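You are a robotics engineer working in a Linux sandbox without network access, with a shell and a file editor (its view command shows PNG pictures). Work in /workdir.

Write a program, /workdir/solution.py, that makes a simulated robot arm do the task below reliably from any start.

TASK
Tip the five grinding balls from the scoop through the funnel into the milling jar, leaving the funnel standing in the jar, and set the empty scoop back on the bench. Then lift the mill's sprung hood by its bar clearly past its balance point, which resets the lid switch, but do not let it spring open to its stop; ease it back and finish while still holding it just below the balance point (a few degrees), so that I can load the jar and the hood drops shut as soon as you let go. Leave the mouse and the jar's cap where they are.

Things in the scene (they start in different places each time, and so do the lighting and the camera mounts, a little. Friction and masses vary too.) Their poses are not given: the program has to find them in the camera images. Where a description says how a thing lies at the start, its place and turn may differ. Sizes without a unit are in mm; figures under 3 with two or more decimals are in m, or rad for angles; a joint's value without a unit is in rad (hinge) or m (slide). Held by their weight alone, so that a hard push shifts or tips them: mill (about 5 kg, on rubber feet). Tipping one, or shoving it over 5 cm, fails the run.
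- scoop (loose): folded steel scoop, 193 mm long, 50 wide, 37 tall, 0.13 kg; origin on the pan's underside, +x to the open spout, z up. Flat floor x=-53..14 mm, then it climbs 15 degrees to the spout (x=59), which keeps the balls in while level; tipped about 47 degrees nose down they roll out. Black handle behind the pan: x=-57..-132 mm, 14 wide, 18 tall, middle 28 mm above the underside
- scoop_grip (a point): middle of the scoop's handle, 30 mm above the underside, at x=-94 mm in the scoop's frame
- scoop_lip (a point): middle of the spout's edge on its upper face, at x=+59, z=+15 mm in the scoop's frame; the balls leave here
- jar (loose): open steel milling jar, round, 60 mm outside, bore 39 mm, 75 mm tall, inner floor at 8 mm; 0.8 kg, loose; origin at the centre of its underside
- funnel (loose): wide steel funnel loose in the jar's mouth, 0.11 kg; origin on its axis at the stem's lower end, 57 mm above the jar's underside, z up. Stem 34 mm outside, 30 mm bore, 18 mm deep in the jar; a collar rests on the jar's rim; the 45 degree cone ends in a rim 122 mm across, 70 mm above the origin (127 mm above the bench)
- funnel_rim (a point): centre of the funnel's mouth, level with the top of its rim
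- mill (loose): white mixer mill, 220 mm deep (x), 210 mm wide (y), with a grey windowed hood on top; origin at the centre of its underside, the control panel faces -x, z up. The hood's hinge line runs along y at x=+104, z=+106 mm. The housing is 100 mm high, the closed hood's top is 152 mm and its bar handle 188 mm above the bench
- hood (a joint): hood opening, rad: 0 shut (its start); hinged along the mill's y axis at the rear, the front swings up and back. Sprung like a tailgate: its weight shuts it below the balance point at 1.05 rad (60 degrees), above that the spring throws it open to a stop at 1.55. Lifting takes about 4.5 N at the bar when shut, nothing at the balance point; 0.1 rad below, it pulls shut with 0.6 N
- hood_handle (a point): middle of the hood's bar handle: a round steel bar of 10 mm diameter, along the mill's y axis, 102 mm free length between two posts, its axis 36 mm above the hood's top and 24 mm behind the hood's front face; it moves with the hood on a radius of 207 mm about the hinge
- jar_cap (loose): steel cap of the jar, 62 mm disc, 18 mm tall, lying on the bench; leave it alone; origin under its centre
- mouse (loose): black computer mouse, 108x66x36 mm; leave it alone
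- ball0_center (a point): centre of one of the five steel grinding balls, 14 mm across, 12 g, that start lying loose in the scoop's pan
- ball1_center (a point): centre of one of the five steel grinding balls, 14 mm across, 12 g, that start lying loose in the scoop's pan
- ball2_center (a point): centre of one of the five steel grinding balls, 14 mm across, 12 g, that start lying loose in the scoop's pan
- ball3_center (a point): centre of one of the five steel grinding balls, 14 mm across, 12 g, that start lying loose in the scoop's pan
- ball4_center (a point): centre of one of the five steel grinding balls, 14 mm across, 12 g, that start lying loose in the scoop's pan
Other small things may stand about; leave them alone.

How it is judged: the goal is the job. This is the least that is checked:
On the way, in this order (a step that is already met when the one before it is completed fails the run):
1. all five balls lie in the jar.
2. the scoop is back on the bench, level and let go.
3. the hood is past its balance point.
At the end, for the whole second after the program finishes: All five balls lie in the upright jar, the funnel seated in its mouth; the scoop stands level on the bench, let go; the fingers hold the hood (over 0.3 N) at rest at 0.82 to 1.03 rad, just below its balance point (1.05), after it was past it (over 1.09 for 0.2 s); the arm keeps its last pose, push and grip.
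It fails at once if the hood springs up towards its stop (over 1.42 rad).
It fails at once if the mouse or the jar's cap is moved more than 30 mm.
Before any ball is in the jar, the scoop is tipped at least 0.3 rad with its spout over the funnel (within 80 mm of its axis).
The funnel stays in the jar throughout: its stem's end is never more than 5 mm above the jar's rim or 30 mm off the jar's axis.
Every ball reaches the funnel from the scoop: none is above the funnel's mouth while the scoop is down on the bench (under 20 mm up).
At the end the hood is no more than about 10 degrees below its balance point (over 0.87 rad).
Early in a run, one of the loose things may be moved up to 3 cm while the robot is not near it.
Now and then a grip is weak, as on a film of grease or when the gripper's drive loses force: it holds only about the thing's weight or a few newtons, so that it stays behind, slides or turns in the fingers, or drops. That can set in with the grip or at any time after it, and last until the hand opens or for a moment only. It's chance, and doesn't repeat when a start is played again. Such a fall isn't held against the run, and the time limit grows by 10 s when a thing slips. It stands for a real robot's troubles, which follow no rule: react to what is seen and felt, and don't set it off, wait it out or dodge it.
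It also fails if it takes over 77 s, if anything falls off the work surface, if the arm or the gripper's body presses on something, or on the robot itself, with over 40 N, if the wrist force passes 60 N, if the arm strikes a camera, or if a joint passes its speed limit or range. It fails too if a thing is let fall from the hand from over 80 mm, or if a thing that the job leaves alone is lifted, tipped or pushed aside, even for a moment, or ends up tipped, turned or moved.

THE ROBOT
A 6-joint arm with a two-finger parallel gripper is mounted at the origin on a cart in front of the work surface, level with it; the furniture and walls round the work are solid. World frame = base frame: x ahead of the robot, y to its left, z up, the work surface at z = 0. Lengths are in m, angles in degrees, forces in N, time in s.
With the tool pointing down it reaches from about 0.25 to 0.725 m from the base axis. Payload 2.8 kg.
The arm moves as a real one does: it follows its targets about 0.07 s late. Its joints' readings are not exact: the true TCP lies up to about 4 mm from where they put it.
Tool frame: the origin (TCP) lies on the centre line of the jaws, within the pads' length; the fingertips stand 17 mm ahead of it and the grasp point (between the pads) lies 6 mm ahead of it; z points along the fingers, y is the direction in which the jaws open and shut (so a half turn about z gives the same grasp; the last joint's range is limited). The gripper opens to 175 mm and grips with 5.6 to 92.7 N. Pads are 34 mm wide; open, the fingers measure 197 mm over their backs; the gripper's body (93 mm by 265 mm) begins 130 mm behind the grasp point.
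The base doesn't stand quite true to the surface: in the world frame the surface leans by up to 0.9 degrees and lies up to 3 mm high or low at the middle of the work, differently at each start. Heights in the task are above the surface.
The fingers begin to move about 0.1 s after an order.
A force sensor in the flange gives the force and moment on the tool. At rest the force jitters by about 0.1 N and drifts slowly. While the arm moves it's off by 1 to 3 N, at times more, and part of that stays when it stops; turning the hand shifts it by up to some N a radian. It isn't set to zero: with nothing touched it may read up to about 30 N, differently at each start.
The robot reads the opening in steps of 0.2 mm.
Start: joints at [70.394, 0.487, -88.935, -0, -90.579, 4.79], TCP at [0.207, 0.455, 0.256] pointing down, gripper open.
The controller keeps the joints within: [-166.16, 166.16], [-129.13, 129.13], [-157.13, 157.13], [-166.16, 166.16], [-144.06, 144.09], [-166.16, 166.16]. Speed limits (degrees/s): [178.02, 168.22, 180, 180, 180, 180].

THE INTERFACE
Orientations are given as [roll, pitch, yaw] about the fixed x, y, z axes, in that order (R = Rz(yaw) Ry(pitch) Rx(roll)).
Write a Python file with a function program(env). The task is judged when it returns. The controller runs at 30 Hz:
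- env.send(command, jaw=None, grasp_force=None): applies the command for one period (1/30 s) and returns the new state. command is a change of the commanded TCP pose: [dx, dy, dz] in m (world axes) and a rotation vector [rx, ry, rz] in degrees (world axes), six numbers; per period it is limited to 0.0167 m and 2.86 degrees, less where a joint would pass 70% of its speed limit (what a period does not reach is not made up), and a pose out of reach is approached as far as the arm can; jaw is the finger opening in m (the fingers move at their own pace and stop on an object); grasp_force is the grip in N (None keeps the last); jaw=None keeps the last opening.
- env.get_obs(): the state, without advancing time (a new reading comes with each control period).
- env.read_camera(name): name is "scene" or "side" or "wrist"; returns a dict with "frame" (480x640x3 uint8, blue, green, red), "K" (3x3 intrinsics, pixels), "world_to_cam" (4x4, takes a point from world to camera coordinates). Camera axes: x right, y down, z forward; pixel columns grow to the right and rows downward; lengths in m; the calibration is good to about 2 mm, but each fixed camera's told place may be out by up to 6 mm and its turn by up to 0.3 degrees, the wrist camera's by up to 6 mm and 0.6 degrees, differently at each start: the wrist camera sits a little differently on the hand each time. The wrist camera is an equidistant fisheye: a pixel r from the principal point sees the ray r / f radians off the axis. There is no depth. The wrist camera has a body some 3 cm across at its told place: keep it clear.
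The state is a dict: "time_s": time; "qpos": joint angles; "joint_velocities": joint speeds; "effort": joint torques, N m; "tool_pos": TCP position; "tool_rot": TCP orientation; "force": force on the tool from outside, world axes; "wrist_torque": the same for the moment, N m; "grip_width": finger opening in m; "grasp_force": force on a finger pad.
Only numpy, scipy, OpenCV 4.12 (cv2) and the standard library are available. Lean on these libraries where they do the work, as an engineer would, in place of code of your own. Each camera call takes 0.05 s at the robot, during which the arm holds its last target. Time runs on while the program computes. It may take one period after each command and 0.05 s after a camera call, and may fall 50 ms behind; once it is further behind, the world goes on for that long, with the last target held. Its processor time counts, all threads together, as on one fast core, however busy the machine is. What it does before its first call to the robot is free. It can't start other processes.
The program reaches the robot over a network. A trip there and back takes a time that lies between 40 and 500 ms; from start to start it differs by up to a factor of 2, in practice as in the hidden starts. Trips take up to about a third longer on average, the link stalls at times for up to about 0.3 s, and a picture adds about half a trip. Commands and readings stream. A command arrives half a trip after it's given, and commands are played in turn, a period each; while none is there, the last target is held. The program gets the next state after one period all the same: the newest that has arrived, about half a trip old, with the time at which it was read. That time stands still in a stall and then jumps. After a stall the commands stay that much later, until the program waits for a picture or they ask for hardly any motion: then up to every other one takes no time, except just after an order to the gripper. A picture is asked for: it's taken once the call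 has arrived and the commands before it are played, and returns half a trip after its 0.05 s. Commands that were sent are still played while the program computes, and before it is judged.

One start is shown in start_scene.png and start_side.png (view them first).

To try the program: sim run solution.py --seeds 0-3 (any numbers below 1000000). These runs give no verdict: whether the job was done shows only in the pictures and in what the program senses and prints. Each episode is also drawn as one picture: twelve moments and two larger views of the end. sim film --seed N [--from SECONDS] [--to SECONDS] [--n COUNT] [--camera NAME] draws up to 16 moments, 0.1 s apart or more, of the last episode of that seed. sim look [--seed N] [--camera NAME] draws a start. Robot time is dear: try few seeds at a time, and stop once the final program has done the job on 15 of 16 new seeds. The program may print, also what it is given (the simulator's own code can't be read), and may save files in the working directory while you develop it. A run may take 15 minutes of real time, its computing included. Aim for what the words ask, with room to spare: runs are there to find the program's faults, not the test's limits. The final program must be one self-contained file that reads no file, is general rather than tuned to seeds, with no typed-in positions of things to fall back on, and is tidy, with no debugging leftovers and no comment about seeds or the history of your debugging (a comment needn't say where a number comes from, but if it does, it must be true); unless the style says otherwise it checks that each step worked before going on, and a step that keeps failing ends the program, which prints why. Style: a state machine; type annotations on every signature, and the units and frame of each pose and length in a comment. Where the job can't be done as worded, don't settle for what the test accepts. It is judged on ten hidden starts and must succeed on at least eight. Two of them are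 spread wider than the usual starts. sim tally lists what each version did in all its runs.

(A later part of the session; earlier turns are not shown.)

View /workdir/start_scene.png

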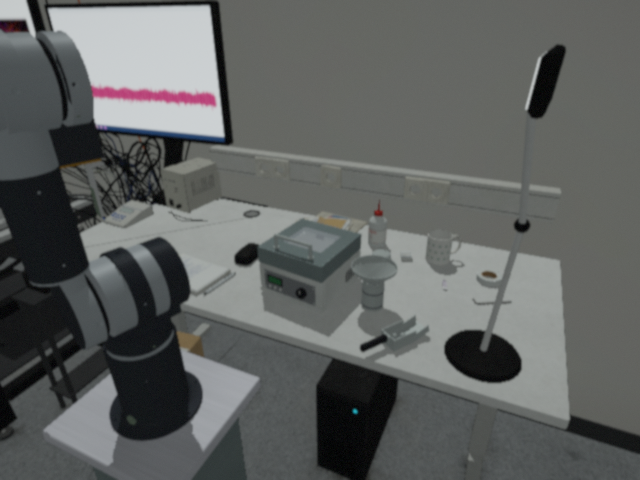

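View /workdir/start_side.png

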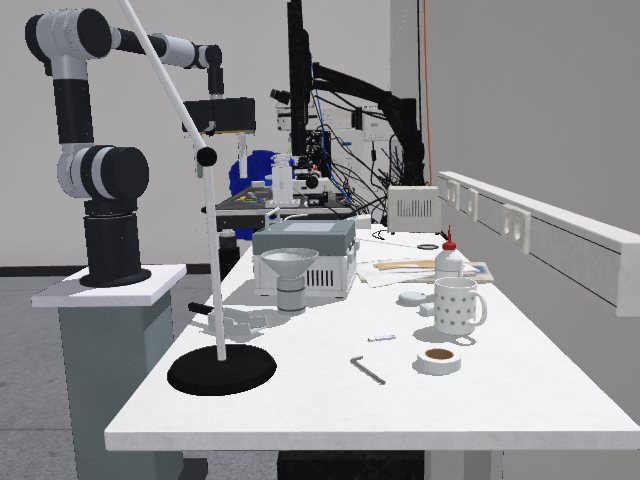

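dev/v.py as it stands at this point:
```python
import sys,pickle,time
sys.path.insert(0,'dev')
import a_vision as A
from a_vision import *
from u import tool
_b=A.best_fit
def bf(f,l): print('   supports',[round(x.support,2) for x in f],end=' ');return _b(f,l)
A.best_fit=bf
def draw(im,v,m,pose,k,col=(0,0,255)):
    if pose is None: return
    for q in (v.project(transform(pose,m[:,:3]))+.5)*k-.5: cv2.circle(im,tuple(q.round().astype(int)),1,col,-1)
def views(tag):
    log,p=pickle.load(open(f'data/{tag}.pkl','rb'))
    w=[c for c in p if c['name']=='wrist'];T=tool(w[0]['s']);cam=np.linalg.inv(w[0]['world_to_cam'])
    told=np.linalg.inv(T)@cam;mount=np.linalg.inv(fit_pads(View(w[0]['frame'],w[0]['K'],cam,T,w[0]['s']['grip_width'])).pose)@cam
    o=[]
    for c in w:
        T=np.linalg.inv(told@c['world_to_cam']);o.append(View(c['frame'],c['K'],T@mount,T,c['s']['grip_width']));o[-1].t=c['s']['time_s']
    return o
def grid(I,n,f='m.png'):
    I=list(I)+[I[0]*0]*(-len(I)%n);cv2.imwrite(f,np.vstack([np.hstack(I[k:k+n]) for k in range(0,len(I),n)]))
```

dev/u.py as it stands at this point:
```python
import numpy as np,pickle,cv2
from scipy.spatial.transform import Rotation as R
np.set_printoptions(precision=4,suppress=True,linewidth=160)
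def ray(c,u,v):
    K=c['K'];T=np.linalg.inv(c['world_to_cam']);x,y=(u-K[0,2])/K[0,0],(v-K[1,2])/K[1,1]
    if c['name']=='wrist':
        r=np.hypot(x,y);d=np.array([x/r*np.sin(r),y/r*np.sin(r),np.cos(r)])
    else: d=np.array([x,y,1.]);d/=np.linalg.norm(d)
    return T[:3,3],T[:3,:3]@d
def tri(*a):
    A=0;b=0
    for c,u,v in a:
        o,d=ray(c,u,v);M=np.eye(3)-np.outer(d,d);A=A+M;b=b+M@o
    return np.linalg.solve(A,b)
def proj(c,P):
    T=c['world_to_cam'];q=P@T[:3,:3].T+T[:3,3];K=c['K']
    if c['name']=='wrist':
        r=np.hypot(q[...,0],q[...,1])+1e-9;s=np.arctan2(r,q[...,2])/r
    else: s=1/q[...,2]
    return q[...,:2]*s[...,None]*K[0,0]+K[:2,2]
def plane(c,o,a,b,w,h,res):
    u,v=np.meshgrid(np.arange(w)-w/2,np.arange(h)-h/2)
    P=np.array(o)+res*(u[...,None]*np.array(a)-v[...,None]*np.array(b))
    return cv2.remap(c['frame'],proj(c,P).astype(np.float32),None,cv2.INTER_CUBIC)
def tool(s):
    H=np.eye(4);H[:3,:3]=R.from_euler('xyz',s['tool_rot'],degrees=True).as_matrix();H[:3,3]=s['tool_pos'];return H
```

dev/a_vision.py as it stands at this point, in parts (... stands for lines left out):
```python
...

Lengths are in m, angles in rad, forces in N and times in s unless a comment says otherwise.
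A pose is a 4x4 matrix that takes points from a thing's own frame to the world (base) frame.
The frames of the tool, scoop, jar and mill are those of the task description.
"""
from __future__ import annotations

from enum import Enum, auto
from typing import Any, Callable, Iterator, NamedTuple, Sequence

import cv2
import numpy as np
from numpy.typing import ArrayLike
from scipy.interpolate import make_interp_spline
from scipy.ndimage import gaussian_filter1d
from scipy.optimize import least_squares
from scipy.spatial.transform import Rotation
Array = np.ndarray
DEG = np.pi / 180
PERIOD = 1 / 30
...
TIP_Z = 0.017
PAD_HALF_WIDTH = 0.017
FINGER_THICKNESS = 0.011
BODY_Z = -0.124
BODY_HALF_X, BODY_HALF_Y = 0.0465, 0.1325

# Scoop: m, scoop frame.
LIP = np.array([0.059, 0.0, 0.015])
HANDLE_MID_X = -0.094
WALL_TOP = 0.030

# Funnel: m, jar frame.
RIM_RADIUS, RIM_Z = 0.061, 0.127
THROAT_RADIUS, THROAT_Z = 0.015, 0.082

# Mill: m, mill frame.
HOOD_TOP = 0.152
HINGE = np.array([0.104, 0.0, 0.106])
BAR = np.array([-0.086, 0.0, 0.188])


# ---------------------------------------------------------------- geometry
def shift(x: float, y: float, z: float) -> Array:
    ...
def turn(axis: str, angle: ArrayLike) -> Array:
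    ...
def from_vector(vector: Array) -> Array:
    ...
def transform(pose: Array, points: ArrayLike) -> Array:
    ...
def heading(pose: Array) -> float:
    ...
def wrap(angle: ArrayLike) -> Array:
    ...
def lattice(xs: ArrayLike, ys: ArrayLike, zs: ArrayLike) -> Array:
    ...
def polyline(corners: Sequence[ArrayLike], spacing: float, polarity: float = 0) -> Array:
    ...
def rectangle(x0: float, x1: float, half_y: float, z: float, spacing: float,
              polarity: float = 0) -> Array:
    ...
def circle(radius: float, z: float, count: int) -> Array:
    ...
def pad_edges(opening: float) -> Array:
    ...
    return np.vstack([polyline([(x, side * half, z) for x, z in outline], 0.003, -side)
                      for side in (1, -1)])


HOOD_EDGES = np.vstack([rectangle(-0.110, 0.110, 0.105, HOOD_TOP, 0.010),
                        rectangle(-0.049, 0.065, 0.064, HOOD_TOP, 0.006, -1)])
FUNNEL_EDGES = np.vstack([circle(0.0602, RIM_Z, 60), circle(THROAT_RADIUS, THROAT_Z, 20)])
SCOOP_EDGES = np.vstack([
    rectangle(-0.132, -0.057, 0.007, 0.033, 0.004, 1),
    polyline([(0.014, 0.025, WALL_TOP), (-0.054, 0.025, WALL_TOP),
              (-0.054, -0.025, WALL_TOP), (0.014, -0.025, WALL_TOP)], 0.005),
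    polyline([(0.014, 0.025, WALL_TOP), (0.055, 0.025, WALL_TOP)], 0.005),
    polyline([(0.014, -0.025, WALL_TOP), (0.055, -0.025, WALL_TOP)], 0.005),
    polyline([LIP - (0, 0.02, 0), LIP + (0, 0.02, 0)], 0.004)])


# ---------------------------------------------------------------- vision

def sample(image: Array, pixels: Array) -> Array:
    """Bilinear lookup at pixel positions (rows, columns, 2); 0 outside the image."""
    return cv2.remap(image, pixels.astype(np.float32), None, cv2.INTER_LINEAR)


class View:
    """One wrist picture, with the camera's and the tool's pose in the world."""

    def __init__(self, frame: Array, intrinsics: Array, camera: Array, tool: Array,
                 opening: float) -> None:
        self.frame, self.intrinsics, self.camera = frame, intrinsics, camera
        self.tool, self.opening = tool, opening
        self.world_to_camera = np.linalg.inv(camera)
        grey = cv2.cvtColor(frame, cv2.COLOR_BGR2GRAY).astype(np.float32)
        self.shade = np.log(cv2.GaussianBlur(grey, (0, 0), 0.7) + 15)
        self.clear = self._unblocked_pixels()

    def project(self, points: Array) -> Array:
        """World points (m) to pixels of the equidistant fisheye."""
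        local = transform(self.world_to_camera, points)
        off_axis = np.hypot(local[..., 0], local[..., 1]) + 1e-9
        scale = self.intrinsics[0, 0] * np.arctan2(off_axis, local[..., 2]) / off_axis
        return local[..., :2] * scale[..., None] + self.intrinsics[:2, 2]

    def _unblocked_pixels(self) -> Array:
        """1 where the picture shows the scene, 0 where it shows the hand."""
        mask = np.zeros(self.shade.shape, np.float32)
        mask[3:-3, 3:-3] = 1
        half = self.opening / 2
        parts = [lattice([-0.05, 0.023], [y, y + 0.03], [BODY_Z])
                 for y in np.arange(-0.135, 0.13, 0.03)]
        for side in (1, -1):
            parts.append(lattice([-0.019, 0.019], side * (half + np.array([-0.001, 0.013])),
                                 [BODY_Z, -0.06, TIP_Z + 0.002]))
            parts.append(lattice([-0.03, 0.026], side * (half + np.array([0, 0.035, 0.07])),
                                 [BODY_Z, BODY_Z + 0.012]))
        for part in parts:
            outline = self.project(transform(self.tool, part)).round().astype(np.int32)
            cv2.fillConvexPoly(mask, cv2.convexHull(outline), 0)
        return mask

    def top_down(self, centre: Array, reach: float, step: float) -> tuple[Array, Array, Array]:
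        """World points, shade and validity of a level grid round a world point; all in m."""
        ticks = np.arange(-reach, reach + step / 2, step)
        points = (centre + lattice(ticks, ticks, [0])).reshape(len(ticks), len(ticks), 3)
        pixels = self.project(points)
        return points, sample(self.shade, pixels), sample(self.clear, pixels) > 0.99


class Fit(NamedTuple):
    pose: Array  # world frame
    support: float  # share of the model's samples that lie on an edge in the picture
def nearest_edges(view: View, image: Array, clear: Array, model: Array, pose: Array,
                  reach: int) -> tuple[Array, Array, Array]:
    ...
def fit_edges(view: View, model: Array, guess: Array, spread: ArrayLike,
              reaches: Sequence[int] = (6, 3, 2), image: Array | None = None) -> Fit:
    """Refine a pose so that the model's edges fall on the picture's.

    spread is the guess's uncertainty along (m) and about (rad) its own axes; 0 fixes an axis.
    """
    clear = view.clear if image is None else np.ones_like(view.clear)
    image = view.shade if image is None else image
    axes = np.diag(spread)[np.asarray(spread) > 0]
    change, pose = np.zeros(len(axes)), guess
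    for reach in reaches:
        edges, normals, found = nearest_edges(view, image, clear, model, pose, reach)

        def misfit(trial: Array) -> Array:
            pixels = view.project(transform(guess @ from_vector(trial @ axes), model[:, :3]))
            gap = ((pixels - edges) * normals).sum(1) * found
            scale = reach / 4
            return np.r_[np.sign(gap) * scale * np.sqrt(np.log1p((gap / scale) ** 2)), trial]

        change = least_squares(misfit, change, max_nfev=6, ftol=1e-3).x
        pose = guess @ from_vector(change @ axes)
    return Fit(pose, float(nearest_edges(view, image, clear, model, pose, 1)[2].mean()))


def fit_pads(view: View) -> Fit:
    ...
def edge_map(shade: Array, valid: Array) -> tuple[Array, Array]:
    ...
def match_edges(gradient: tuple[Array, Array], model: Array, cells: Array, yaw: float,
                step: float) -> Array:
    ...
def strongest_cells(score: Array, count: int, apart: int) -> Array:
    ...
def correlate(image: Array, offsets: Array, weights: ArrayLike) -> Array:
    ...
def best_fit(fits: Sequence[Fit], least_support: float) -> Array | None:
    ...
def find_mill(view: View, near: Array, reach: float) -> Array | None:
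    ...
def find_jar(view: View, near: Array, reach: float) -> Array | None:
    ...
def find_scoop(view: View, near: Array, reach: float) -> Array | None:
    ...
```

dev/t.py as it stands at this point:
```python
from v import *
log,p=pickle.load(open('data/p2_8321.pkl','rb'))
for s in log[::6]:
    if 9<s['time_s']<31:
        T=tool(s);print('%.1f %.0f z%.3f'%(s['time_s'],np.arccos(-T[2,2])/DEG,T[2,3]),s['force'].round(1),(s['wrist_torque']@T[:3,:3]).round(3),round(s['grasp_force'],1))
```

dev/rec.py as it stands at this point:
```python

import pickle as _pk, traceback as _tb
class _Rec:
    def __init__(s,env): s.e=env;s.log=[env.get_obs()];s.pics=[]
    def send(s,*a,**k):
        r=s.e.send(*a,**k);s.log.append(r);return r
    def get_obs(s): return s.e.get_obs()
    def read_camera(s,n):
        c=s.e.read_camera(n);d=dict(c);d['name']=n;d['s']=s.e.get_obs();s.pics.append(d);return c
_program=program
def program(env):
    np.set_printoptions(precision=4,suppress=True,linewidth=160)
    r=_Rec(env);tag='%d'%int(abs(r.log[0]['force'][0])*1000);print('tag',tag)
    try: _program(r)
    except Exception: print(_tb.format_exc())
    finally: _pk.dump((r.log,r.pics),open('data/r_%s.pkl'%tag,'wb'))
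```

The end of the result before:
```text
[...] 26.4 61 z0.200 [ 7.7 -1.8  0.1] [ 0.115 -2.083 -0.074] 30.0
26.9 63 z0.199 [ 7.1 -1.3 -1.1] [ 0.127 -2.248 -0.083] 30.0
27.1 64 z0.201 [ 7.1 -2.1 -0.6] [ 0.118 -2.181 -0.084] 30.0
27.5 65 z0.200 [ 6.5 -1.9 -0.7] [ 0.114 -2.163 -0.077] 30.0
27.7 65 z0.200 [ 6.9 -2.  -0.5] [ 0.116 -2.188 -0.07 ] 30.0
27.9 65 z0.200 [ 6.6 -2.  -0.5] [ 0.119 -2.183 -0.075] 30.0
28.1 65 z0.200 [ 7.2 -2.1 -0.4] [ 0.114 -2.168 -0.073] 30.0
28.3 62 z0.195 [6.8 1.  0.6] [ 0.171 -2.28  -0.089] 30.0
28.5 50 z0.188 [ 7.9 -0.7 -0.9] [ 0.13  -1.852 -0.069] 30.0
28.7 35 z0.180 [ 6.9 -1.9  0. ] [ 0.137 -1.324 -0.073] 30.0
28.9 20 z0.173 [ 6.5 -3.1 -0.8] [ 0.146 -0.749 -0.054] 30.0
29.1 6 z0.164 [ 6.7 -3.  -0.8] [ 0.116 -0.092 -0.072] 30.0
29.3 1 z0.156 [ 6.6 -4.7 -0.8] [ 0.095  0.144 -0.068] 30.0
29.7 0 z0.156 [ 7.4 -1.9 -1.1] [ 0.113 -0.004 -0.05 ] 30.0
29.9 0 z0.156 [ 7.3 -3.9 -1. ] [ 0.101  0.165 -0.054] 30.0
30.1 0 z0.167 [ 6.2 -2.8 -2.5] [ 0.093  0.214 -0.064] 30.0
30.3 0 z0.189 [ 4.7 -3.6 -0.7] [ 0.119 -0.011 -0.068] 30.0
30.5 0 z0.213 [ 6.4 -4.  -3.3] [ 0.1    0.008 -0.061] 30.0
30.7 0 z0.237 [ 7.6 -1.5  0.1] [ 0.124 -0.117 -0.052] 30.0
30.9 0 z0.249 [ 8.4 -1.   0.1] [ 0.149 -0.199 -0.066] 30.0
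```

```bash
cd /workdir; sim film --seed 3 --from 16.5 --to 25.5 --n 6 --camera scene; cat > dev/t.py <<'E'
from v import *
from u import plane
V=views('p2_8321')
sc=find_scoop(V[5],np.array([.4167,-.415,-.007]),.04);print(sc)
ims=[]
for v in V[2:6]:
    u,w=np.meshgrid(np.arange(-.14,.07,.00025),np.arange(-.04,.04,.00025))
    im=cv2.remap(v.frame,v.project(transform(sc,np.dstack([u,-w,u*0+.03]))).astype(np.float32),None,cv2.INTER_CUBIC)
    im=cv2.convertScaleAbs(im,alpha=1.3)
    for x in (-.132,-.057,-.053,.014,.059): cv2.line(im,(int((x+.14)*4000),0),(int((x+.14)*4000),50),(0,0,255))
    ims.append(im)
for f,b in (('pics/look_11.png',(215,290)),('pics/look_16.png',(220,290))):
    ims.append(cv2.resize(cv2.imread(f)[b[1]:b[1]+42,b[0]:b[0]+110],ims[0].shape[1::-1],interpolation=cv2.INTER_CUBIC))
grid(ims,2)
E
python3 dev/t.py
```

View /workdir/pics/part_0_3.png

View /workdir/m.png

```text
picture: /workdir/pics/part_1_3.png
   supports [0.51, 0.55, 0.38, 0.37] [[-0.9687 -0.2484  0.      0.4199]
 [ 0.2484 -0.9687  0.     -0.4167]
 [ 0.      0.      1.     -0.0062]
 [ 0.      0.      0.      1.    ]]
```

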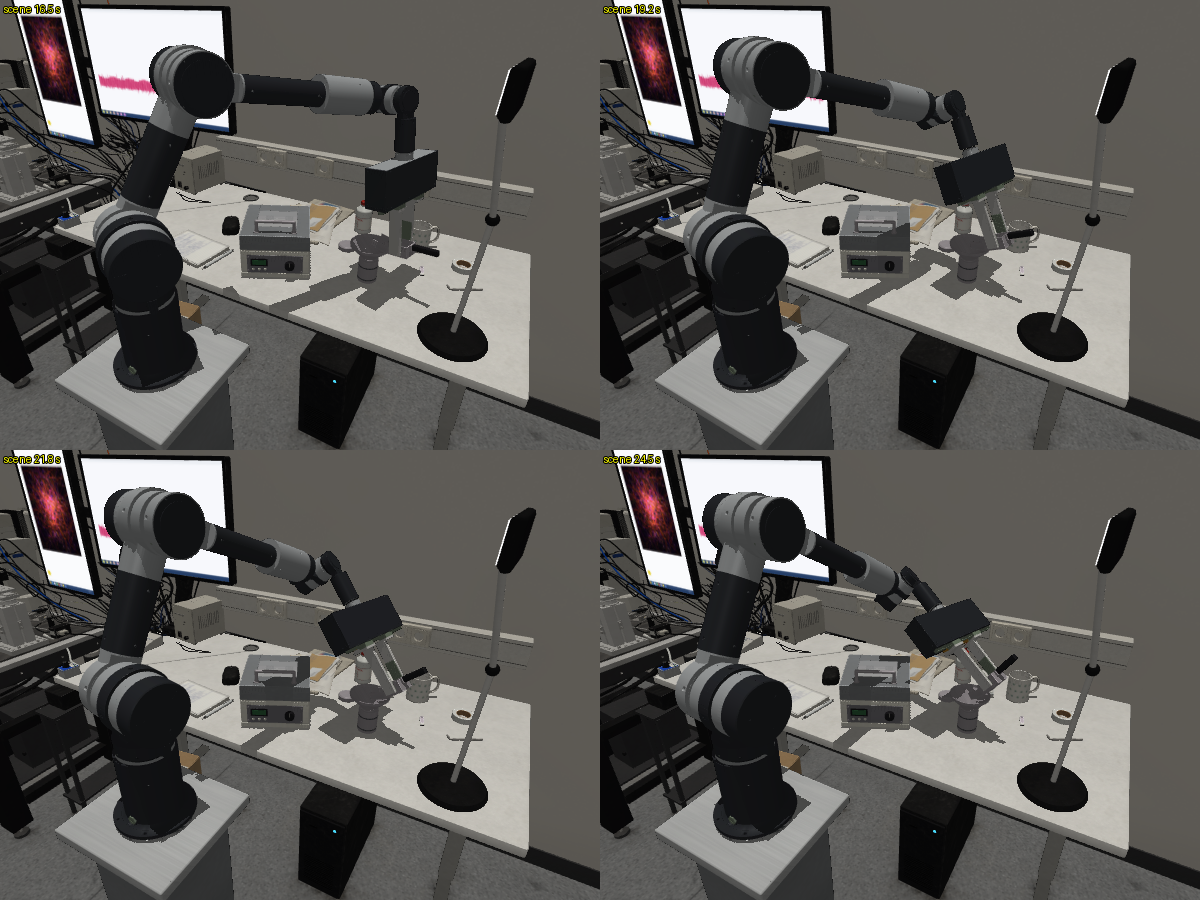

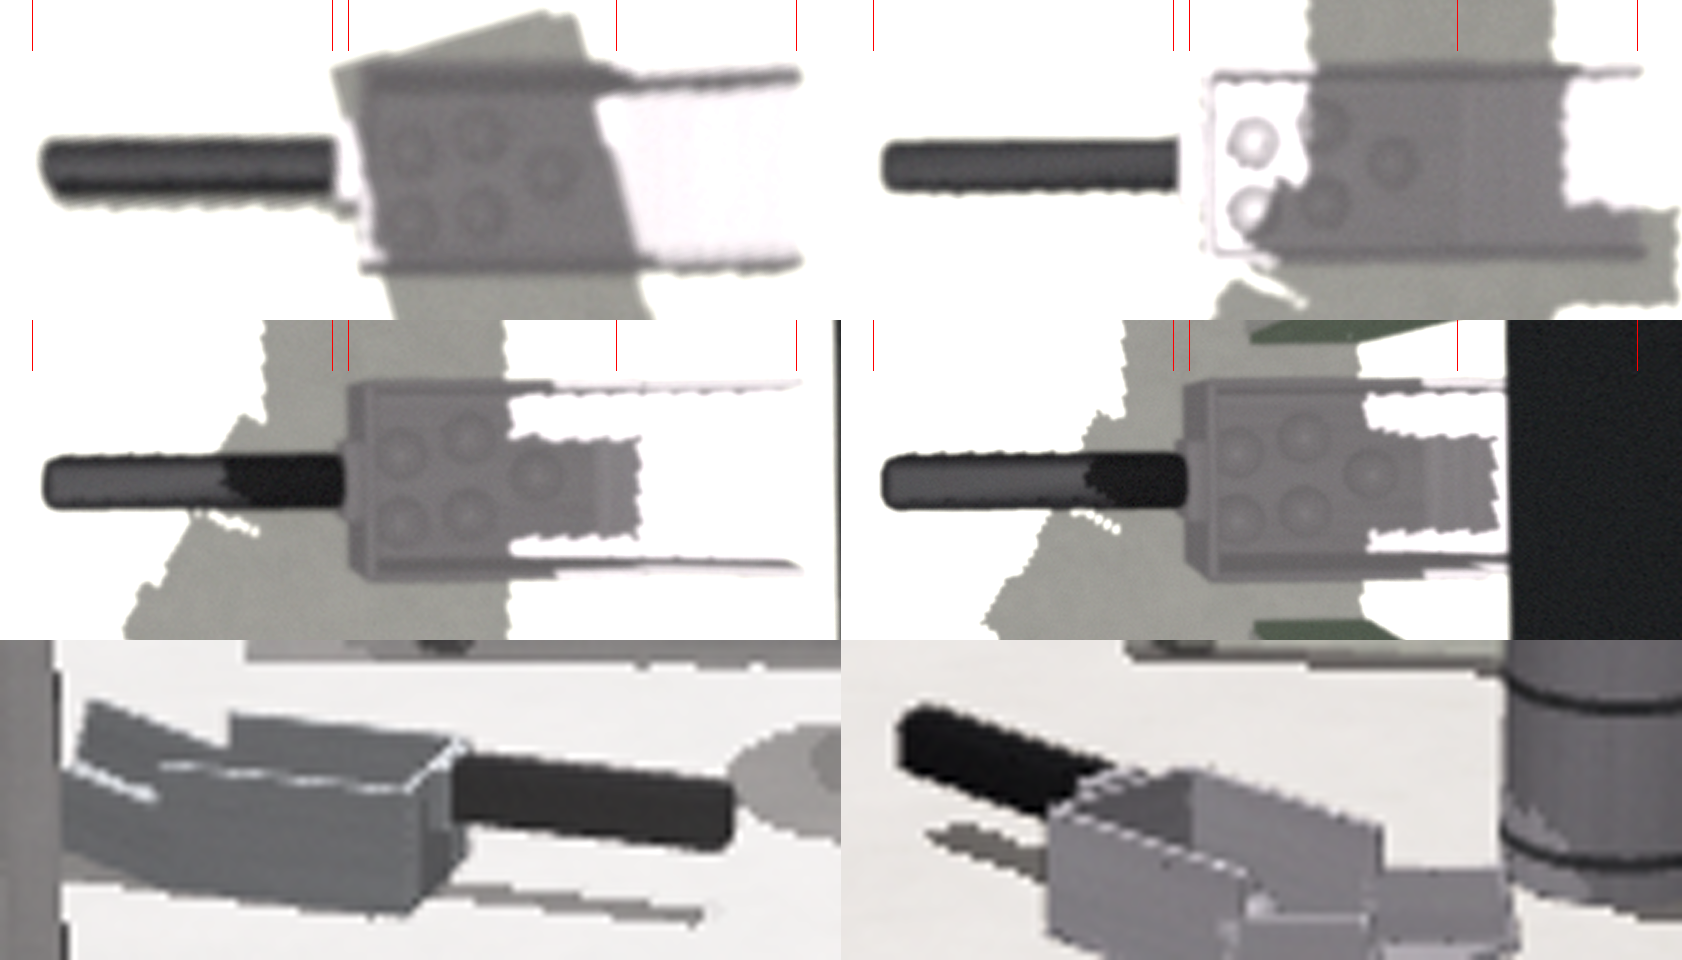

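```bash
cd /workdir; python3 - <<'E'
s=open('dev/a_vision.py').read()
s=s.replace("WALL_TOP = 0.030","WALL_TOP = 0.032")
a=s.index('SCOOP_EDGES =');b=s.index('# ---------------------------------------------------------------- vision')
s=s[:a]+'''SCOOP_EDGES = np.vstack([
    rectangle(-0.132, -0.057, 0.007, 0.033, 0.0035, 1),
    polyline([(0.014, 0.025, WALL_TOP), (-0.053, 0.025, WALL_TOP),
              (-0.053, -0.025, WALL_TOP), (0.014, -0.025, WALL_TOP)], 0.005),
    polyline([(0.016, 0.0245, 0.022), (0.055, 0.0245, 0.033)], 0.005),
    polyline([(0.016, -0.0245, 0.022), (0.055, -0.0245, 0.033)], 0.005),
    polyline([LIP - (0, 0.02, 0), LIP + (0, 0.02, 0)], 0.005)])


'''+s[b:]
s=s.replace("# Mill: m, mill frame.","""# Desk lamp: m, world axes, from the middle of its foot, which is found in the pictures.
LAMP_FOOT_RADIUS = 0.08
LAMP_STEM = np.array([(0, 0, 0), (0, -0.02, 0.34), (-0.11, 0, 0.57), (-0.27, 0, 0.69)])

# Mill: m, mill frame.""")
s=s.replace('''    return Fit(pose, float(nearest_edges(view, image, clear, model, pose, 1)[2].mean()))''','''    in_sight = sample(clear, view.project(transform(pose, model[None, :, :3]))).mean()
    on_edge = nearest_edges(view, image, clear, model, pose, 1)[2].mean()
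    return Fit(pose, float(on_edge / max(in_sight, 0.7)))''').replace("share of the model's samples","share of the model's visible samples")
s+='''
def find_lamp(view: View, near: Array, reach: float) -> Array | None:
    """World position (m) of the desk lamp's round black foot."""
    step = 0.006  # m per cell
    points, shade, valid = view.top_down(near + (0, 0, 0.01), reach + 0.1, step)
    gx, gy = edge_map(shade, valid)
    outward = circle(1, 0, 100)[:, :2]
    offsets = outward * LAMP_FOOT_RADIUS / step
    score = correlate(gx, offsets, outward[:, 0]) + correlate(gy, offsets, outward[:, 1])
    _, top, _, (column, row) = cv2.minMaxLoc(score / len(outward))
    return points[row, column] if top > 0.5 else None

'''
open('dev/a_vision.py','w').write(s)
E
cat > dev/c_plan.py <<'E'

# ---------------------------------------------------------------- planning

SCOOP_WIDTH, SCOOP_OPENING = 0.050, 0.072  # m, jaws shut on the pan and open round it
GRIP_X = -0.013  # m, scoop frame: just ahead of the centre of mass, so a slip tips the spout up
SAFE_Z = 0.24  # m, world: a TCP height at which the fingers pass over everything on the bench
POUR_TILTS = np.array([0, 5, 10, 15, 22, 30, 40, 52]) * DEG
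POUR_LEAN = 10 * DEG  # sideways, so that the balls file out along one wall
LEAST_CLEARANCE = 0.005  # m
LEAST_JOINT_MARGIN = 4 * DEG

# Points on the gripper's body and the camera (m, tool frame) and on the scoop (m, scoop frame).
BODY_POINTS = np.vstack([
    lattice(np.linspace(-BODY_HALF_X, BODY_HALF_X, 5), np.linspace(-BODY_HALF_Y, BODY_HALF_Y, 13),
            [BODY_Z]),
    lattice([-BODY_HALF_X, 0, BODY_HALF_X], np.linspace(-BODY_HALF_Y, BODY_HALF_Y, 7),
            [-0.185, -0.25]),
    lattice([0.095], [0, 0.036], [-0.205, -0.25])])
SCOOP_POINTS = np.vstack([lattice([-0.053, -0.02, 0.014], [-0.025, 0.025], [0]),
                          lattice([0.037, 0.06], [-0.025, 0, 0.025], [0.008]),
                          lattice([-0.132, -0.11, -0.085], [-0.007, 0.007], [0.019])])


def box_distance(points: Array, low: ArrayLike, high: ArrayLike) -> Array:
    return np.linalg.norm(points - points.clip(low, high), axis=-1)


class Bench:
    """What has been seen on the bench, and how far the hand would stay from it."""

    def __init__(self, mill: Array, jar: Array, scoop: Array, lamp: Array | None) -> None:
        self.mill, self.jar, self.scoop = mill, jar, scoop  # poses, world frame
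        self.lamp = lamp  # m, world position of the foot

    def distance(self, points: Array, funnel: bool = True) -> Array:
        """Distance (m) from world points to the mill, the lamp and, if asked, the funnel."""
        local = transform(np.linalg.inv(self.mill), points)
        gaps = [box_distance(local, (-0.111, -0.106, 0), (0.115, 0.106, HOOD_TOP)),
                box_distance(local, (-0.128, -0.09, 0), (0, 0.09, 0.08)),  # knob and panel
                box_distance(local, BAR - (0.009, 0.064, 0.1), BAR + (0.009, 0.064, 0.006))]
        if funnel:
            offset = points - self.jar[:3, 3]
            radius = (offset[..., 2] - RIM_Z + RIM_RADIUS + 0.02).clip(0.03, RIM_RADIUS)
            gaps.append(np.hypot((np.hypot(offset[..., 0], offset[..., 1]) - radius).clip(0),
                                 (offset[..., 2] - RIM_Z).clip(0)))
        if self.lamp is not None:
            offset = points - self.lamp
            x, y, z = np.moveaxis(offset, -1, 0)
            stem_x, stem_y = (np.interp(z, LAMP_STEM[:, 2], LAMP_STEM[:, k]) for k in (0, 1))
            gaps.append(np.hypot(x - stem_x, y - stem_y) - np.where(z < 0.54, 0.028, 0.06))
            gaps.append(np.hypot((np.hypot(x, y) - LAMP_FOOT_RADIUS).clip(0), (z - 0.012).clip(0)))
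        return np.min(gaps, axis=0)

    def clearance(self, tools: Array, opening: float, grip: Array | None = None,
                  funnel: bool = True) -> Array:
        """Least gap (m) at each world tool pose, or -1 where the arm cannot take the pose.

        grip is the tool's pose in the scoop frame if the scoop is in the hand.
        """
        back = opening / 2 + FINGER_THICKNESS
        parts = [BODY_POINTS, lattice([-PAD_HALF_WIDTH, PAD_HALF_WIDTH], [-back, back],
                                      np.linspace(BODY_Z, TIP_Z, 8))]
        if grip is not None:
            parts.append(transform(np.linalg.inv(grip), SCOOP_POINTS))
        local = np.vstack(parts + [lattice([0], [0], [-0.31, -WRIST_TO_TCP])])
        radii = np.r_[np.zeros(len(local) - 2), 0.04, 0.08]  # m, the last two are the wrist
        points = local @ tools[:, :3, :3].transpose(0, 2, 1) + tools[:, None, :3, 3]
        column = np.hypot(points[..., 0], points[..., 1]) - 0.13  # m, from the arm's own shoulder
        gaps = (np.minimum(self.distance(points, funnel), column) - radii).min(1)
        return np.where(joint_angles(tools)[1] > LEAST_JOINT_MARGIN, gaps, -1.0)

    def route_clearance(self, waypoints: Sequence[Array], opening: float,
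                        grip: Array | None = None) -> float:
        """Least gap (m) along a route of world tool poses."""
        tools = to_poses(trajectory(waypoints, 0.2, 60 * DEG, 0.1))
        return float(self.clearance(tools, opening, grip).min())


class Plan(NamedTuple):
    grasp: Array  # tool pose round the standing scoop, world frame
    grip: Array  # tool pose in the scoop frame once the jaws have squared the scoop
    carry: list[Array]  # tool poses from just above the grasp to the start of the pour, world frame
    pour: Array  # tool poses at POUR_TILTS, jar frame


def raised(pose: Array, height: float) -> Array:
    """A world pose moved up by height, m."""
    return shift(0, 0, height) @ pose


def at_height(pose: Array, z: float) -> Array:
    """A world pose moved up or down to world height z, m."""
    return raised(pose, z - pose[2, 3])


def crowding(clearance: ArrayLike, ample: float) -> Array:
    """Cost of a clearance (m): none if it is ample, infinite if it is too small."""
    clearance = np.asarray(clearance)
    return np.where(clearance < LEAST_CLEARANCE, np.inf, 10 * (1 - clearance / ample).clip(0) ** 2)


def pour_poses(direction: float, lean: float) -> Array:
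    """Scoop poses in the jar frame that tip it about its lip, just above the funnel's middle."""
    poses = []
    for tilt in POUR_TILTS:
        lip_z = RIM_Z + np.interp(tilt, (0, 15 * DEG, 30 * DEG), (0.031, 0.016, 0.012))
        lip = shift(-0.016, 0.008 * np.sign(lean), lip_z)
        poses.append(turn("z", direction) @ lip @ turn("y", tilt)
                     @ turn("x", lean if tilt > 0 else 0) @ shift(*-LIP))
    return np.array(poses)


def grasp_options(bench: Bench) -> Iterator[tuple[float, Array, Array]]:
    """Cost, grasp and grip (as in Plan) of the best holds on the pan, for either side of the hand.

    The hand is pitched, rolled or held high only where its wide body needs the room.
    """
    for half_turn in (0, np.pi):
        options = []
        for tip_z, pitch, roll in product((0.011, 0.018), (0, 10, -10, 20, -20, 30, -30),
                                          (0, 6, -6, 12, -12, 18, -18)):  # m, degrees, degrees
            tip = shift(GRIP_X, 0, tip_z + 0.008 * abs(np.sin(pitch * DEG)))
            hand = turn("y", pitch * DEG) @ turn("z", half_turn) @ DOWN @ shift(0, 0, -TIP_Z)
            rise = 0.02 * abs(np.sin(roll * DEG))  # m, keeps the lower finger off the bench
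            grasp = raised(bench.scoop @ tip @ turn("x", roll * DEG) @ hand, rise)
            options.append((60 * tip_z + abs(pitch) / 20 + abs(roll) / 6, grasp, tip @ hand))
        descents = np.array([raised(grasp, height) for _, grasp, _ in options
                             for height in (0, 0.1, 0.2)])
        gaps = bench.clearance(descents, SCOOP_OPENING).reshape(len(options), -1).min(1)
        costs = np.array([option[0] for option in options]) + crowding(gaps, 0.022)
        for k in np.argsort(costs)[:2]:
            if np.isfinite(costs[k]):
                yield costs[k], *options[k][1:]


def carry_route(bench: Bench, grasp: Array, grip: Array, end: Array) -> tuple[float, list[Array]]:
    """Cost and world tool poses of the best way to lift the scoop and bring it to the end pose."""
    spine = transform(bench.scoop, lattice(np.linspace(-0.13, 0.06, 9), [0], [0]))
    away = min(spine[:, :2] - bench.jar[:2, 3], key=np.linalg.norm)
    away /= np.linalg.norm(away)
    best: tuple[float, list[Array]] = (np.inf, [])
    for extra, sidestep in product((0.005, 0.035, 0.075), (0, 0.035)):  # m, up and off the funnel
        if 10 * (extra + sidestep) >= best[0]:
            continue
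        z, lifted = end[2, 3] + extra, raised(grasp, 0.03)
        aside = shift(*away * sidestep, 0) @ lifted
        route = [lifted, aside, at_height(aside, z), at_height(end, z), end]
        cost = 10 * (extra + sidestep) + float(
            crowding(bench.route_clearance(route, SCOOP_WIDTH, grip), 0.016))
        if cost < best[0]:
            best = cost, route
    return best


def plan_pour(bench: Bench) -> Plan:
    """Choose the hold, the carry and the side from which to pour."""
    pours = np.array([pour_poses(direction * DEG, lean) for direction in range(0, 360, 20)
                      for lean in (POUR_LEAN, -POUR_LEAN)])
    options = []
    for grasp_cost, grasp, grip in grasp_options(bench):
        tools = (bench.jar @ pours[:, [0, 1, 5, 7]] @ grip).reshape(-1, 4, 4)
        gaps = bench.clearance(tools, SCOOP_WIDTH, grip, funnel=False).reshape(-1, 4).min(1)
        joints, margins = joint_angles(tools)
        joints, margins = joints.reshape(-1, 4, 6), margins.reshape(-1, 4).min(1)
        travel = (np.abs(joints[:, 0] - joint_angles(grasp[None])[0]).max(1)
                  + np.abs(np.diff(joints, axis=1)).max(2).sum(1))
        costs = grasp_cost + travel + crowding(gaps, 0.045) + 8 * (25 * DEG - margins).clip(0)
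        options += [(cost, grasp, grip, pour @ grip) for cost, pour in zip(costs, pours)]
    best_cost, best = np.inf, None
    for cost, grasp, grip, pour in sorted(options, key=lambda option: option[0])[:30]:
        if cost >= best_cost - 0.5:
            break
        carry_cost, carry = carry_route(bench, grasp, grip, bench.jar @ pour[0])
        if cost + carry_cost < best_cost:
            best_cost, best = cost + carry_cost, Plan(grasp, grip, carry, pour)
    if best is None:
        raise StepFailed("there is no clear way to take the scoop to the funnel")
    return best


def bar_grasp(mill: Array, angle: float) -> Array:
    """World tool pose on the bar at a hood angle; the hand keeps its slant and the bar turns in it.

    The camera is on the mill's right, away from the monitor that overhangs the bench on its left.
    """
    bar = HINGE + transform(turn("y", angle), BAR - HINGE)
    return mill @ shift(*bar) @ turn("y", -22 * DEG) @ turn("z", -np.pi / 2) @ DOWN

E
cat > dev/d_task.py <<'E'

# ---------------------------------------------------------------- the job

# Tool poses (world frame) for the first look at the bench. The way there stays close to the
# base, under no furniture.
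WAY_IN = shift(0.31, 0.20, 0.33) @ turn("z", 25 * DEG) @ DOWN
LEFT_LOOKOUT = shift(0.41, -0.10, 0.38) @ DOWN
RIGHT_LOOKOUT = shift(0.42, -0.31, 0.37) @ DOWN

SCOOP_FORCE, BAR_FORCE, LIGHT_FORCE = 40.0, 16.0, 8.0
BAR_WIDTH, BAR_OPENING = 0.010, 0.034  # m, jaws shut on the bar and open round it
HOOD_BALANCE, HOOD_PEAK, HOOD_HOLD = 1.05, 1.20, 0.965
MOST_FAILURES = 3  # of any one state


class State(Enum):
    CALIBRATE = auto()
    SURVEY = auto()
    SIGHT_SCOOP = auto()
    GRASP_SCOOP = auto()
    CARRY = auto()
    POUR = auto()
    SET_DOWN = auto()
    CHECK_SCOOP = auto()
    CHECK_JAR = auto()
    SIGHT_BAR = auto()
    GRASP_BAR = auto()
    LIFT_HOOD = auto()
    EASE_BACK = auto()
    RELEASE_BAR = auto()
    DONE = auto()


class Job:
    """The state machine: each state's method gives the next state or raises StepFailed."""

    bench: Bench
    plan: Plan

    def __init__(self, env: Any) -> None:
        self.robot = Robot(env)
        self.poured = False
        self.failures: Counter[State] = Counter()

    def run(self) -> None:
        # State: its method, and the state to go to if it fails.
        table: dict[State, tuple[Callable[[], State], State]] = {
            State.CALIBRATE: (self.calibrate, State.CALIBRATE),
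            State.SURVEY: (self.survey, State.SURVEY),
            State.SIGHT_SCOOP: (self.sight_scoop, State.SURVEY),
            State.GRASP_SCOOP: (self.grasp_scoop, State.SIGHT_SCOOP),
            State.CARRY: (self.carry, State.SET_DOWN),
            State.POUR: (self.pour, State.SET_DOWN),
            State.SET_DOWN: (self.set_down, State.CHECK_SCOOP),
            State.CHECK_SCOOP: (self.check_scoop, State.SURVEY),
            State.CHECK_JAR: (self.check_jar, State.SIGHT_SCOOP),
            State.SIGHT_BAR: (self.sight_bar, State.SIGHT_BAR),
            State.GRASP_BAR: (self.grasp_bar, State.RELEASE_BAR),
            State.LIFT_HOOD: (self.lift_hood, State.RELEASE_BAR),
            State.EASE_BACK: (self.ease_back, State.RELEASE_BAR),
            State.RELEASE_BAR: (self.release_bar, State.SIGHT_BAR),
        }
        state = State.CALIBRATE
        while state is not State.DONE:
            action, fallback = table[state]
            try:
                state = action()
            except StepFailed as reason:
                self.failures[state] += 1
                print(f"{self.robot.state['time_s']:.1f} s, {state.name} failed: {reason}")
                if self.failures[state] >= MOST_FAILURES:
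                    print(f"Stopping: {state.name} keeps failing.")
                    return
                state = fallback
        print(f"Done: balls poured, scoop set down, hood held at {self.hood_angle():.2f} rad.")

    # -- shared moves and checks

    def travel(self, goal: Array) -> None:
        """Take the empty hand to a world pose over the top of everything, clear of the lamp."""
        start = self.robot.target
        up = at_height(start, max(start[2, 3], SAFE_Z))
        over = at_height(goal, max(goal[2, 3], SAFE_Z))
        routes = [[up, over, goal]]
        for place in (up, over, at_height(RIGHT_LOOKOUT, over[2, 3])):
            turning = [shift(*(place - pose)[:3, 3]) @ pose for pose in (up, over)]
            routes.append([up, *turning, over, goal])
        for wanted in (0.02, LEAST_CLEARANCE):  # m
            for route in routes:
                if self.bench.route_clearance(route[:-1], SCOOP_OPENING) > wanted:
                    self.robot.move(*route, speed=0.35)
                    return
        raise StepFailed("there is no clear way for the hand")

    def approach(self, goal: Array, speed: float, limit: float) -> bool:
        """Move to a world pose; on meeting over limit N, back off to the touch and give False."""
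        robot = self.robot
        unloaded = robot.rest(0.2)
        if robot.move(goal, speed=speed,
                      until=lambda: np.linalg.norm(robot.state["force"] - unloaded) > limit):
            robot.step(shift(*(robot.tool() - robot.target)[:3, 3]) @ robot.target)
            return False
        return True

    def scoop_lookout(self) -> Array:
        """World tool pose above the planned grasp from which the whole scoop is in view."""
        level = shift(*self.plan.grasp[:2, 3], SAFE_Z) @ turn("z", heading(self.plan.grasp)) @ DOWN
        backed = level @ shift(-0.05, 0, 0)
        return backed if self.bench.clearance(backed[None], SCOOP_OPENING)[0] > 0.02 else level

    def track_jar(self, view: View) -> None:
        """Update the jar's place if the funnel is in this picture."""
        jar = find_jar(view, self.bench.jar[:3, 3], 0.04)
        if jar is not None:
            self.bench.jar = at_height(jar, self.bench.jar[2, 3])

    def holding(self, width: float) -> bool:
        """Whether the jaws stand at the width (m) of the thing they should hold."""
        return abs(self.robot.opening - width) < 0.004

    def scoop_loose(self) -> bool:
        return not self.holding(SCOOP_WIDTH) or self.robot.state["grasp_force"] < LIGHT_FORCE / 2

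    def move_scoop(self, *waypoints: Array, speed: float = 0.22,
                   turn_rate: float = 75 * DEG) -> None:
        if self.robot.move(*waypoints, speed=speed, turn_rate=turn_rate, until=self.scoop_loose):
            raise StepFailed("the grip on the scoop gave way")

    def check_hold(self) -> None:
        """See that the scoop still sits in the fingers as it was gripped."""
        view = self.robot.look()
        expected = view.tool @ np.linalg.inv(self.plan.grip)
        seen = fit_edges(view, SCOOP_EDGES, expected, [0.004, 0.001, 0.004, 0, 0.08, 0], (8, 4, 2))
        slip = np.linalg.inv(expected) @ seen.pose
        self.note("hold", seen.support, slip[:3, 3], np.arcsin(slip[0, 2]) / DEG)
        self.track_jar(view)

    def hood_angle(self) -> float:
        """Hood angle at which the bar lies midway between the pads."""
        tool = np.linalg.inv(self.bench.mill) @ self.robot.tool()
        angles = np.linspace(-0.2, 1.55, 351)
        bars = HINGE + turn("y", angles)[:, :3, :3] @ (BAR - HINGE)
        return float(angles[np.abs((bars - tool[:3, 3]) @ tool[:3, 1]).argmin()])

    def swing_hood(self, angle: float, speed: float) -> None:
        """Lead the bar along its arc to a hood angle, at speed m/s."""
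        arc = [bar_grasp(self.bench.mill, a) for a in np.linspace(self.hood_angle(), angle, 16)]
        if self.robot.move(*arc[1:], speed=speed, until=lambda: not self.holding(BAR_WIDTH)):
            raise StepFailed("the grip on the bar gave way")

    # -- states

    def calibrate(self) -> State:
        if self.failures[State.CALIBRATE]:
            self.robot.move(WAY_IN)
            self.robot.rest(0.4)
        self.robot.calibrate_camera()
        self.robot.move(WAY_IN, LEFT_LOOKOUT, speed=0.42)
        return State.SURVEY

    def survey(self) -> State:
        robot = self.robot
        lookouts = [raised(pose, 0.03 * self.failures[State.SURVEY])
                    for pose in (LEFT_LOOKOUT, RIGHT_LOOKOUT)]
        if hasattr(self, "bench"):
            self.travel(lookouts[0])
        elif self.failures[State.SURVEY]:
            robot.move(lookouts[0])
        views = [robot.look()]
        robot.move(lookouts[1], speed=0.4)
        views.append(robot.look())
        mill = search("mill", find_mill, views, 0.0)
        jar = search("funnel", find_jar, views[::-1], mill[2, 3])
        scoop = search("scoop", find_scoop, views[::-1], mill[2, 3])
        lamp = find_lamp(views[1], views[1].camera[:3, 3] * (1, 1, 0), 0.4)
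        self.bench = Bench(mill, jar, scoop, lamp)
        return State.CHECK_SCOOP if self.poured else State.SIGHT_SCOOP

    def sight_scoop(self) -> State:
        self.robot.order_jaws(SCOOP_OPENING, SCOOP_FORCE)
        self.plan = plan_pour(self.bench)
        self.travel(self.scoop_lookout())
        view = self.robot.look()
        scoop = find_scoop(view, self.bench.scoop[:3, 3], 0.04)
        if scoop is None:
            raise StepFailed("the scoop is not where it was seen")
        self.bench.scoop = scoop
        self.track_jar(view)
        self.plan = plan_pour(self.bench)
        return State.GRASP_SCOOP

    def grasp_scoop(self) -> State:
        robot, grasp = self.robot, self.plan.grasp
        self.travel(raised(grasp, 0.045))
        seen = fit_edges(robot.look(), SCOOP_EDGES, self.bench.scoop,
                         [0.003, 0.003, 0.002, 0, 0, 0.02])
        self.note("pre", seen.support, (np.linalg.inv(self.bench.scoop) @ seen.pose)[:3, 3])
        if not self.approach(grasp, 0.05, 8.0):
            raise StepFailed("the hand met something on its way down to the scoop")
        robot.set_jaws(0.0, LIGHT_FORCE)
        if abs(robot.opening - SCOOP_WIDTH) > 0.008:
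            robot.set_jaws(SCOOP_OPENING, SCOOP_FORCE)
            raise StepFailed("the jaws did not close on the pan")
        robot.order_jaws(0.0, SCOOP_FORCE)
        return State.CARRY

    def carry(self) -> State:
        self.robot.move(self.plan.carry[0], speed=0.08)
        self.check_hold()
        self.move_scoop(*self.plan.carry[1:])
        self.check_hold()
        return State.POUR

    def pour(self) -> State:
        poses = self.bench.jar @ self.plan.pour
        self.move_scoop(*poses[:3], speed=0.1, turn_rate=20 * DEG)
        self.move_scoop(*poses[3:5], turn_rate=8 * DEG)  # the balls start to roll up the spout
        self.move_scoop(*poses[5:], turn_rate=35 * DEG)
        self.robot.rest(0.5)
        self.poured = True
        return State.SET_DOWN

    def set_down(self) -> State:
        """Retrace the way from wherever the scoop is, stand it where it was and let go."""
        robot, plan = self.robot, self.plan
        way_out = to_poses(trajectory([*plan.carry, *(self.bench.jar @ plan.pour)],
                                      0.2, 60 * DEG, 0.08))
        here = np.linalg.norm(way_out - robot.target, axis=(1, 2)).argmin()
        robot.move(*way_out[here::-1], speed=0.28, until=lambda: robot.opening < 0.04)
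        if robot.opening >= 0.04:
            self.approach(plan.grasp, 0.04, 8.0)
        robot.set_jaws(SCOOP_OPENING, SCOOP_FORCE)
        return State.CHECK_SCOOP

    def check_scoop(self) -> State:
        self.travel(self.scoop_lookout())
        view = self.robot.look()
        scoop = find_scoop(view, self.bench.scoop[:3, 3], 0.06)
        if scoop is None:
            raise StepFailed("the scoop is not seen standing on the bench")
        self.bench.scoop = scoop
        return State.CHECK_JAR if self.poured else State.SIGHT_SCOOP

    def check_jar(self) -> State:
        robot = self.robot
        jar = self.bench.jar[:3, 3]
        over = shift(*jar) @ turn("z", np.arctan2(jar[1], jar[0])) @ DOWN @ shift(*-robot.mount[:3, 3])
        self.travel(at_height(over, SAFE_Z))
        self.track_jar(robot.look())
        return State.SIGHT_BAR

    def sight_bar(self) -> State:
        self.robot.order_jaws(BAR_OPENING, BAR_FORCE)
        self.travel(self.bench.mill @ shift(-0.07, 0.04, 0.27) @ turn("y", -10 * DEG)
                    @ turn("z", -np.pi / 2) @ DOWN)
        mill = find_mill(self.robot.look(), self.bench.mill[:3, 3], 0.05)
        if mill is None:
            raise StepFailed("the shut hood is not seen")
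        self.note("mill", mill[:3, 3] - self.bench.mill[:3, 3])
        self.bench.mill = mill
        return State.GRASP_BAR

    def grasp_bar(self) -> State:
        grasp = bar_grasp(self.bench.mill, 0.0)
        self.robot.move(grasp @ shift(0, 0, -0.04))
        if not self.approach(grasp, 0.05, 8.0):
            raise StepFailed("the hand met something on its way to the bar")
        self.robot.set_jaws(0.0, BAR_FORCE)
        if not self.holding(BAR_WIDTH):
            raise StepFailed("the jaws did not close on the bar")
        return State.LIFT_HOOD

    def lift_hood(self) -> State:
        self.swing_hood(HOOD_PEAK, 0.07)
        self.robot.rest(0.7)
        if not self.holding(BAR_WIDTH) or self.hood_angle() < HOOD_BALANCE + 0.1:
            raise StepFailed("the hood did not get past its balance point")
        return State.EASE_BACK

    def ease_back(self) -> State:
        self.swing_hood(HOOD_HOLD, 0.04)
        self.robot.rest(0.6)
        if not self.holding(BAR_WIDTH) or abs(self.hood_angle() - HOOD_HOLD) > 0.04:
            raise StepFailed("the hood is not held just below its balance point")
        return State.DONE

    def release_bar(self) -> State:
        """Lower the hood if the bar is still between the fingers, then let go and back off."""
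        robot = self.robot
        if robot.opening > BAR_WIDTH / 2 and robot.state["grasp_force"] > 0:
            robot.move(*[bar_grasp(self.bench.mill, angle)
                         for angle in np.linspace(self.hood_angle(), 0, 16)], speed=0.08)
        robot.set_jaws(BAR_OPENING, BAR_FORCE)
        robot.move(robot.target @ shift(0, 0, -0.04))
        return State.SIGHT_BAR

    def note(self, *a): print("%.1f" % self.robot.state["time_s"], *a)


def program(env: Any) -> None:
    cv2.setNumThreads(1)
    Job(env).run()
E
cat >> dev/a_vision.py <<'E'

def search(name: str, finder: Callable[[View, Array, float], Array | None],
           views: Sequence[View], bench_z: float) -> Array:
    """World pose of a thing from the first picture that shows it; bench_z is a world height, m."""
    for view in views:
        pose = finder(view, np.r_[view.camera[:2, 3], bench_z], 0.27)
        if pose is not None:
            return pose
    raise StepFailed(f"the {name} is not seen on the bench")

E
sed -i 's/^from enum import Enum, auto/from collections import Counter\nfrom enum import Enum, auto\nfrom itertools import product/' dev/a_vision.py
cat > dev/trace.py <<'E'

def _wrapst(n):
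    f=getattr(Job,n)
    def g(self):
        _T.append('%s %.1f'%(n,self.robot.state['time_s']));r=f(self)
        if n=='sight_scoop':
            b=self.bench;p=self.plan
            print('mill',b.mill[:3,3],round(heading(b.mill)/DEG),'jar',b.jar[:3,3],'scoop',b.scoop[:3,3],round(heading(b.scoop)/DEG),'lamp',b.lamp)
            print('grasp',Rotation.from_matrix((np.linalg.inv(b.scoop)@p.grasp@DOWN)[:3,:3]).as_euler('xyz',degrees=True).round(),p.grip[2,3].round(3),'pour dir',round(heading(p.pour[0]@np.linalg.inv(p.grip))/DEG),'carry z',p.carry[2][2,3].round(3))
        if n in('lift_hood','ease_back'): self.robot.env.read_camera('side');self.robot.env.read_camera('wrist')
        if n=='ease_back': print(', '.join(_T))
        self.robot.env.marks.append((n,self.robot.state['time_s'],len(self.robot.env.pics),dict(vars(self.bench)) if getattr(self,'bench',None) else None,tuple(self.plan) if hasattr(self,'plan') else None))
        return r
    setattr(Job,n,g)
_T=[]
for _s in State:
    if hasattr(Job,_s.name.lower()): _wrapst(_s.name.lower())
E
sed -i 's/s.pics=\[\]/s.pics=[];s.marks=[]/; s/finally: _pk/finally: _pk.dump(r.marks,open("data\/m_%s.pkl"%tag,"wb"));_pk/' dev/rec.py
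cat > dev/mk.sh <<'E'
cd /workdir; cat dev/a_vision.py dev/b_motion.py dev/c_plan.py dev/d_task.py > solution.py; cat solution.py dev/trace.py $1 dev/rec.py > dev/run.py
E
sh dev/mk.sh
cat > dev/tp.py <<'E'
import sys,time,pickle;sys.path.insert(0,'.')
from solution import *
from u import tool
log,p=pickle.load(open('data/p2_8321.pkl','rb'))
print('ik err',np.abs(joint_angles(np.array([tool(s) for s in log]))[0]/DEG-[s['qpos'] for s in log]).max(0))
rng=np.random.default_rng(0);n=0;bad=0;T=[];C=Counter()
while n<150:
    U=rng.uniform
    b=Bench(shift(U(.48,.58),U(-.16,0),0)@turn('z',U(-.4,.6)),shift(U(.48,.64),U(-.45,-.26),0),shift(U(.38,.54),U(-.45,-.24),0)@turn('z',U(-3.14,3.14)),np.array([.42,-.605,.01]))
    P=transform(b.scoop,SCOOP_POINTS)
    if b.distance(P+(0,0,.0)).min()<.025 or np.linalg.norm((P-b.jar[:3,3])[:,:2],axis=1).min()<.065 or b.distance(b.jar[None,:3,3]+(0,0,.01),False)[0]<.08: continue
    n+=1;t=time.process_time()
    try:
        p=plan_pour(b);e=Rotation.from_matrix((np.linalg.inv(b.scoop)@p.grasp@DOWN)[:3,:3]).as_euler('XYZ',degrees=True).round();C[abs(int(e[0])),abs(int(e[1]))]+=1
    except StepFailed:
        bad+=1;print('fail',len(list(grasp_options(b))),(np.linalg.inv(b.mill)@b.scoop)[:2,3],round(heading(np.linalg.inv(b.mill)@b.scoop)/DEG),b.jar[:2,3],b.scoop[:2,3],round(heading(b.scoop)/DEG))
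    T.append(time.process_time()-t)
print(bad,np.mean(T),np.max(T),C)
E
OMP_NUM_THREADS=1 python3 dev/tp.py
```

```text
ik err [0.0091 0.0178 0.0168 0.0012 0.0069 0.0101]
fail 4 [ 0.0312 -0.2896] -64 [ 0.6346 -0.4474] [ 0.4644 -0.3594] -86
fail 4 [ 0.0018 -0.3576] -68 [ 0.6395 -0.4293] [ 0.4702 -0.4115] -74
fail 0 [-0.1307 -0.226 ] 141 [ 0.4946 -0.3858] [ 0.5168 -0.295 ] 162
3 0.06674035817999996 0.18496800899999988 Counter({(0, 0): 96, (0, 10): 17, (18, 0): 6, (0, 20): 5, (6, 0): 5, (6, 10): 4, (0, 30): 3, (18, 20): 3, (6, 30): 3, (12, 30): 1, (12, 10): 1, (12, 0): 1, (18, 10): 1, (12, 20): 1})
```

```bash
cd /workdir; sim run dev/run.py --seeds 1-2
```

```text
seed 1: ran (37.45 s, 0.38 s of it while the program computed)
  peaks (forces smoothed over 0.04 s; joint_speed as a share of its limit): {'wrist_N': 19.76, 'joint_speed': 0.54}
  printed:
    tag 2640
    mill [ 0.4988 -0.1095 -0.0035] 13 jar [ 0.5825 -0.4064 -0.0053] scoop [ 0.5221 -0.2847 -0.0038] 21 lamp [ 0.4264 -0.5973  0.01  ]
    grasp [ 14. -29.  -7.] 0.037 pour dir 0 carry z 0.179
    6.9 pre 0.6103896103896104 [ 0.0013 -0.0021 -0.0021]
    10.1 hold 0.4025974025974026 [-0.0003  0.0009 -0.0034] -2.662946300878116
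    11.9 hold 0.33766233766233766 [ 0.002   0.0012 -0.0069] -0.18814226777228557
    26.0 mill [ 0.0262 -0.0085  0.0006]
    calibrate 0.0, survey 2.0, sight_scoop 3.7, grasp_scoop 5.1, carry 8.9, pour 11.9, set_down 17.1, check_scoop 21.1, check_jar 22.9, sight_bar 24.4, grasp_bar 26.0, lift_hood 28.6, ease_back 33.3
    Done: balls poured, scoop set down, hood held at 0.97 rad.
seed 2: ran (39.9 s, 0.37 s of it while the program computed)
  peaks (forces smoothed over 0.04 s; joint_speed as a share of its limit): {'wrist_N': 22.32, 'joint_speed': 0.55}
  printed:
    tag 684
    mill [ 0.5366 -0.0662 -0.0046] -2 jar [ 0.5579 -0.3005 -0.0075] scoop [ 0.4732 -0.3736 -0.0123] 97 lamp [ 0.428  -0.5985  0.01  ]
    grasp [ -0.   0. 180.] 0.028 pour dir 80 carry z 0.168
    9.5 pre 0.6382593046105338 [-0.0006  0.0012 -0.0009]
    12.7 hold 0.7402597402597403 [-0.0015 -0.0015 -0.0031] -0.974184399489222
    14.7 hold 0.7792207792207793 [-0.0018 -0.0016 -0.004 ] -1.2302962092676937
    28.5 mill [0.0028 0.0007 0.0015]
    calibrate 0.0, survey 2.0, sight_scoop 3.6, grasp_scoop 5.8, carry 11.6, pour 14.7, set_down 19.7, check_scoop 23.7, check_jar 25.3, sight_bar 26.8, grasp_bar 28.5, lift_hood 31.1, ease_back 35.8
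    Done: balls poured, scoop set down, hood held at 0.97 rad.
seed 1 drawn, picture: /workdir/pics/film_7_1.png
seed 2 drawn, picture: /workdir/pics/film_7_2.png
2 run
```

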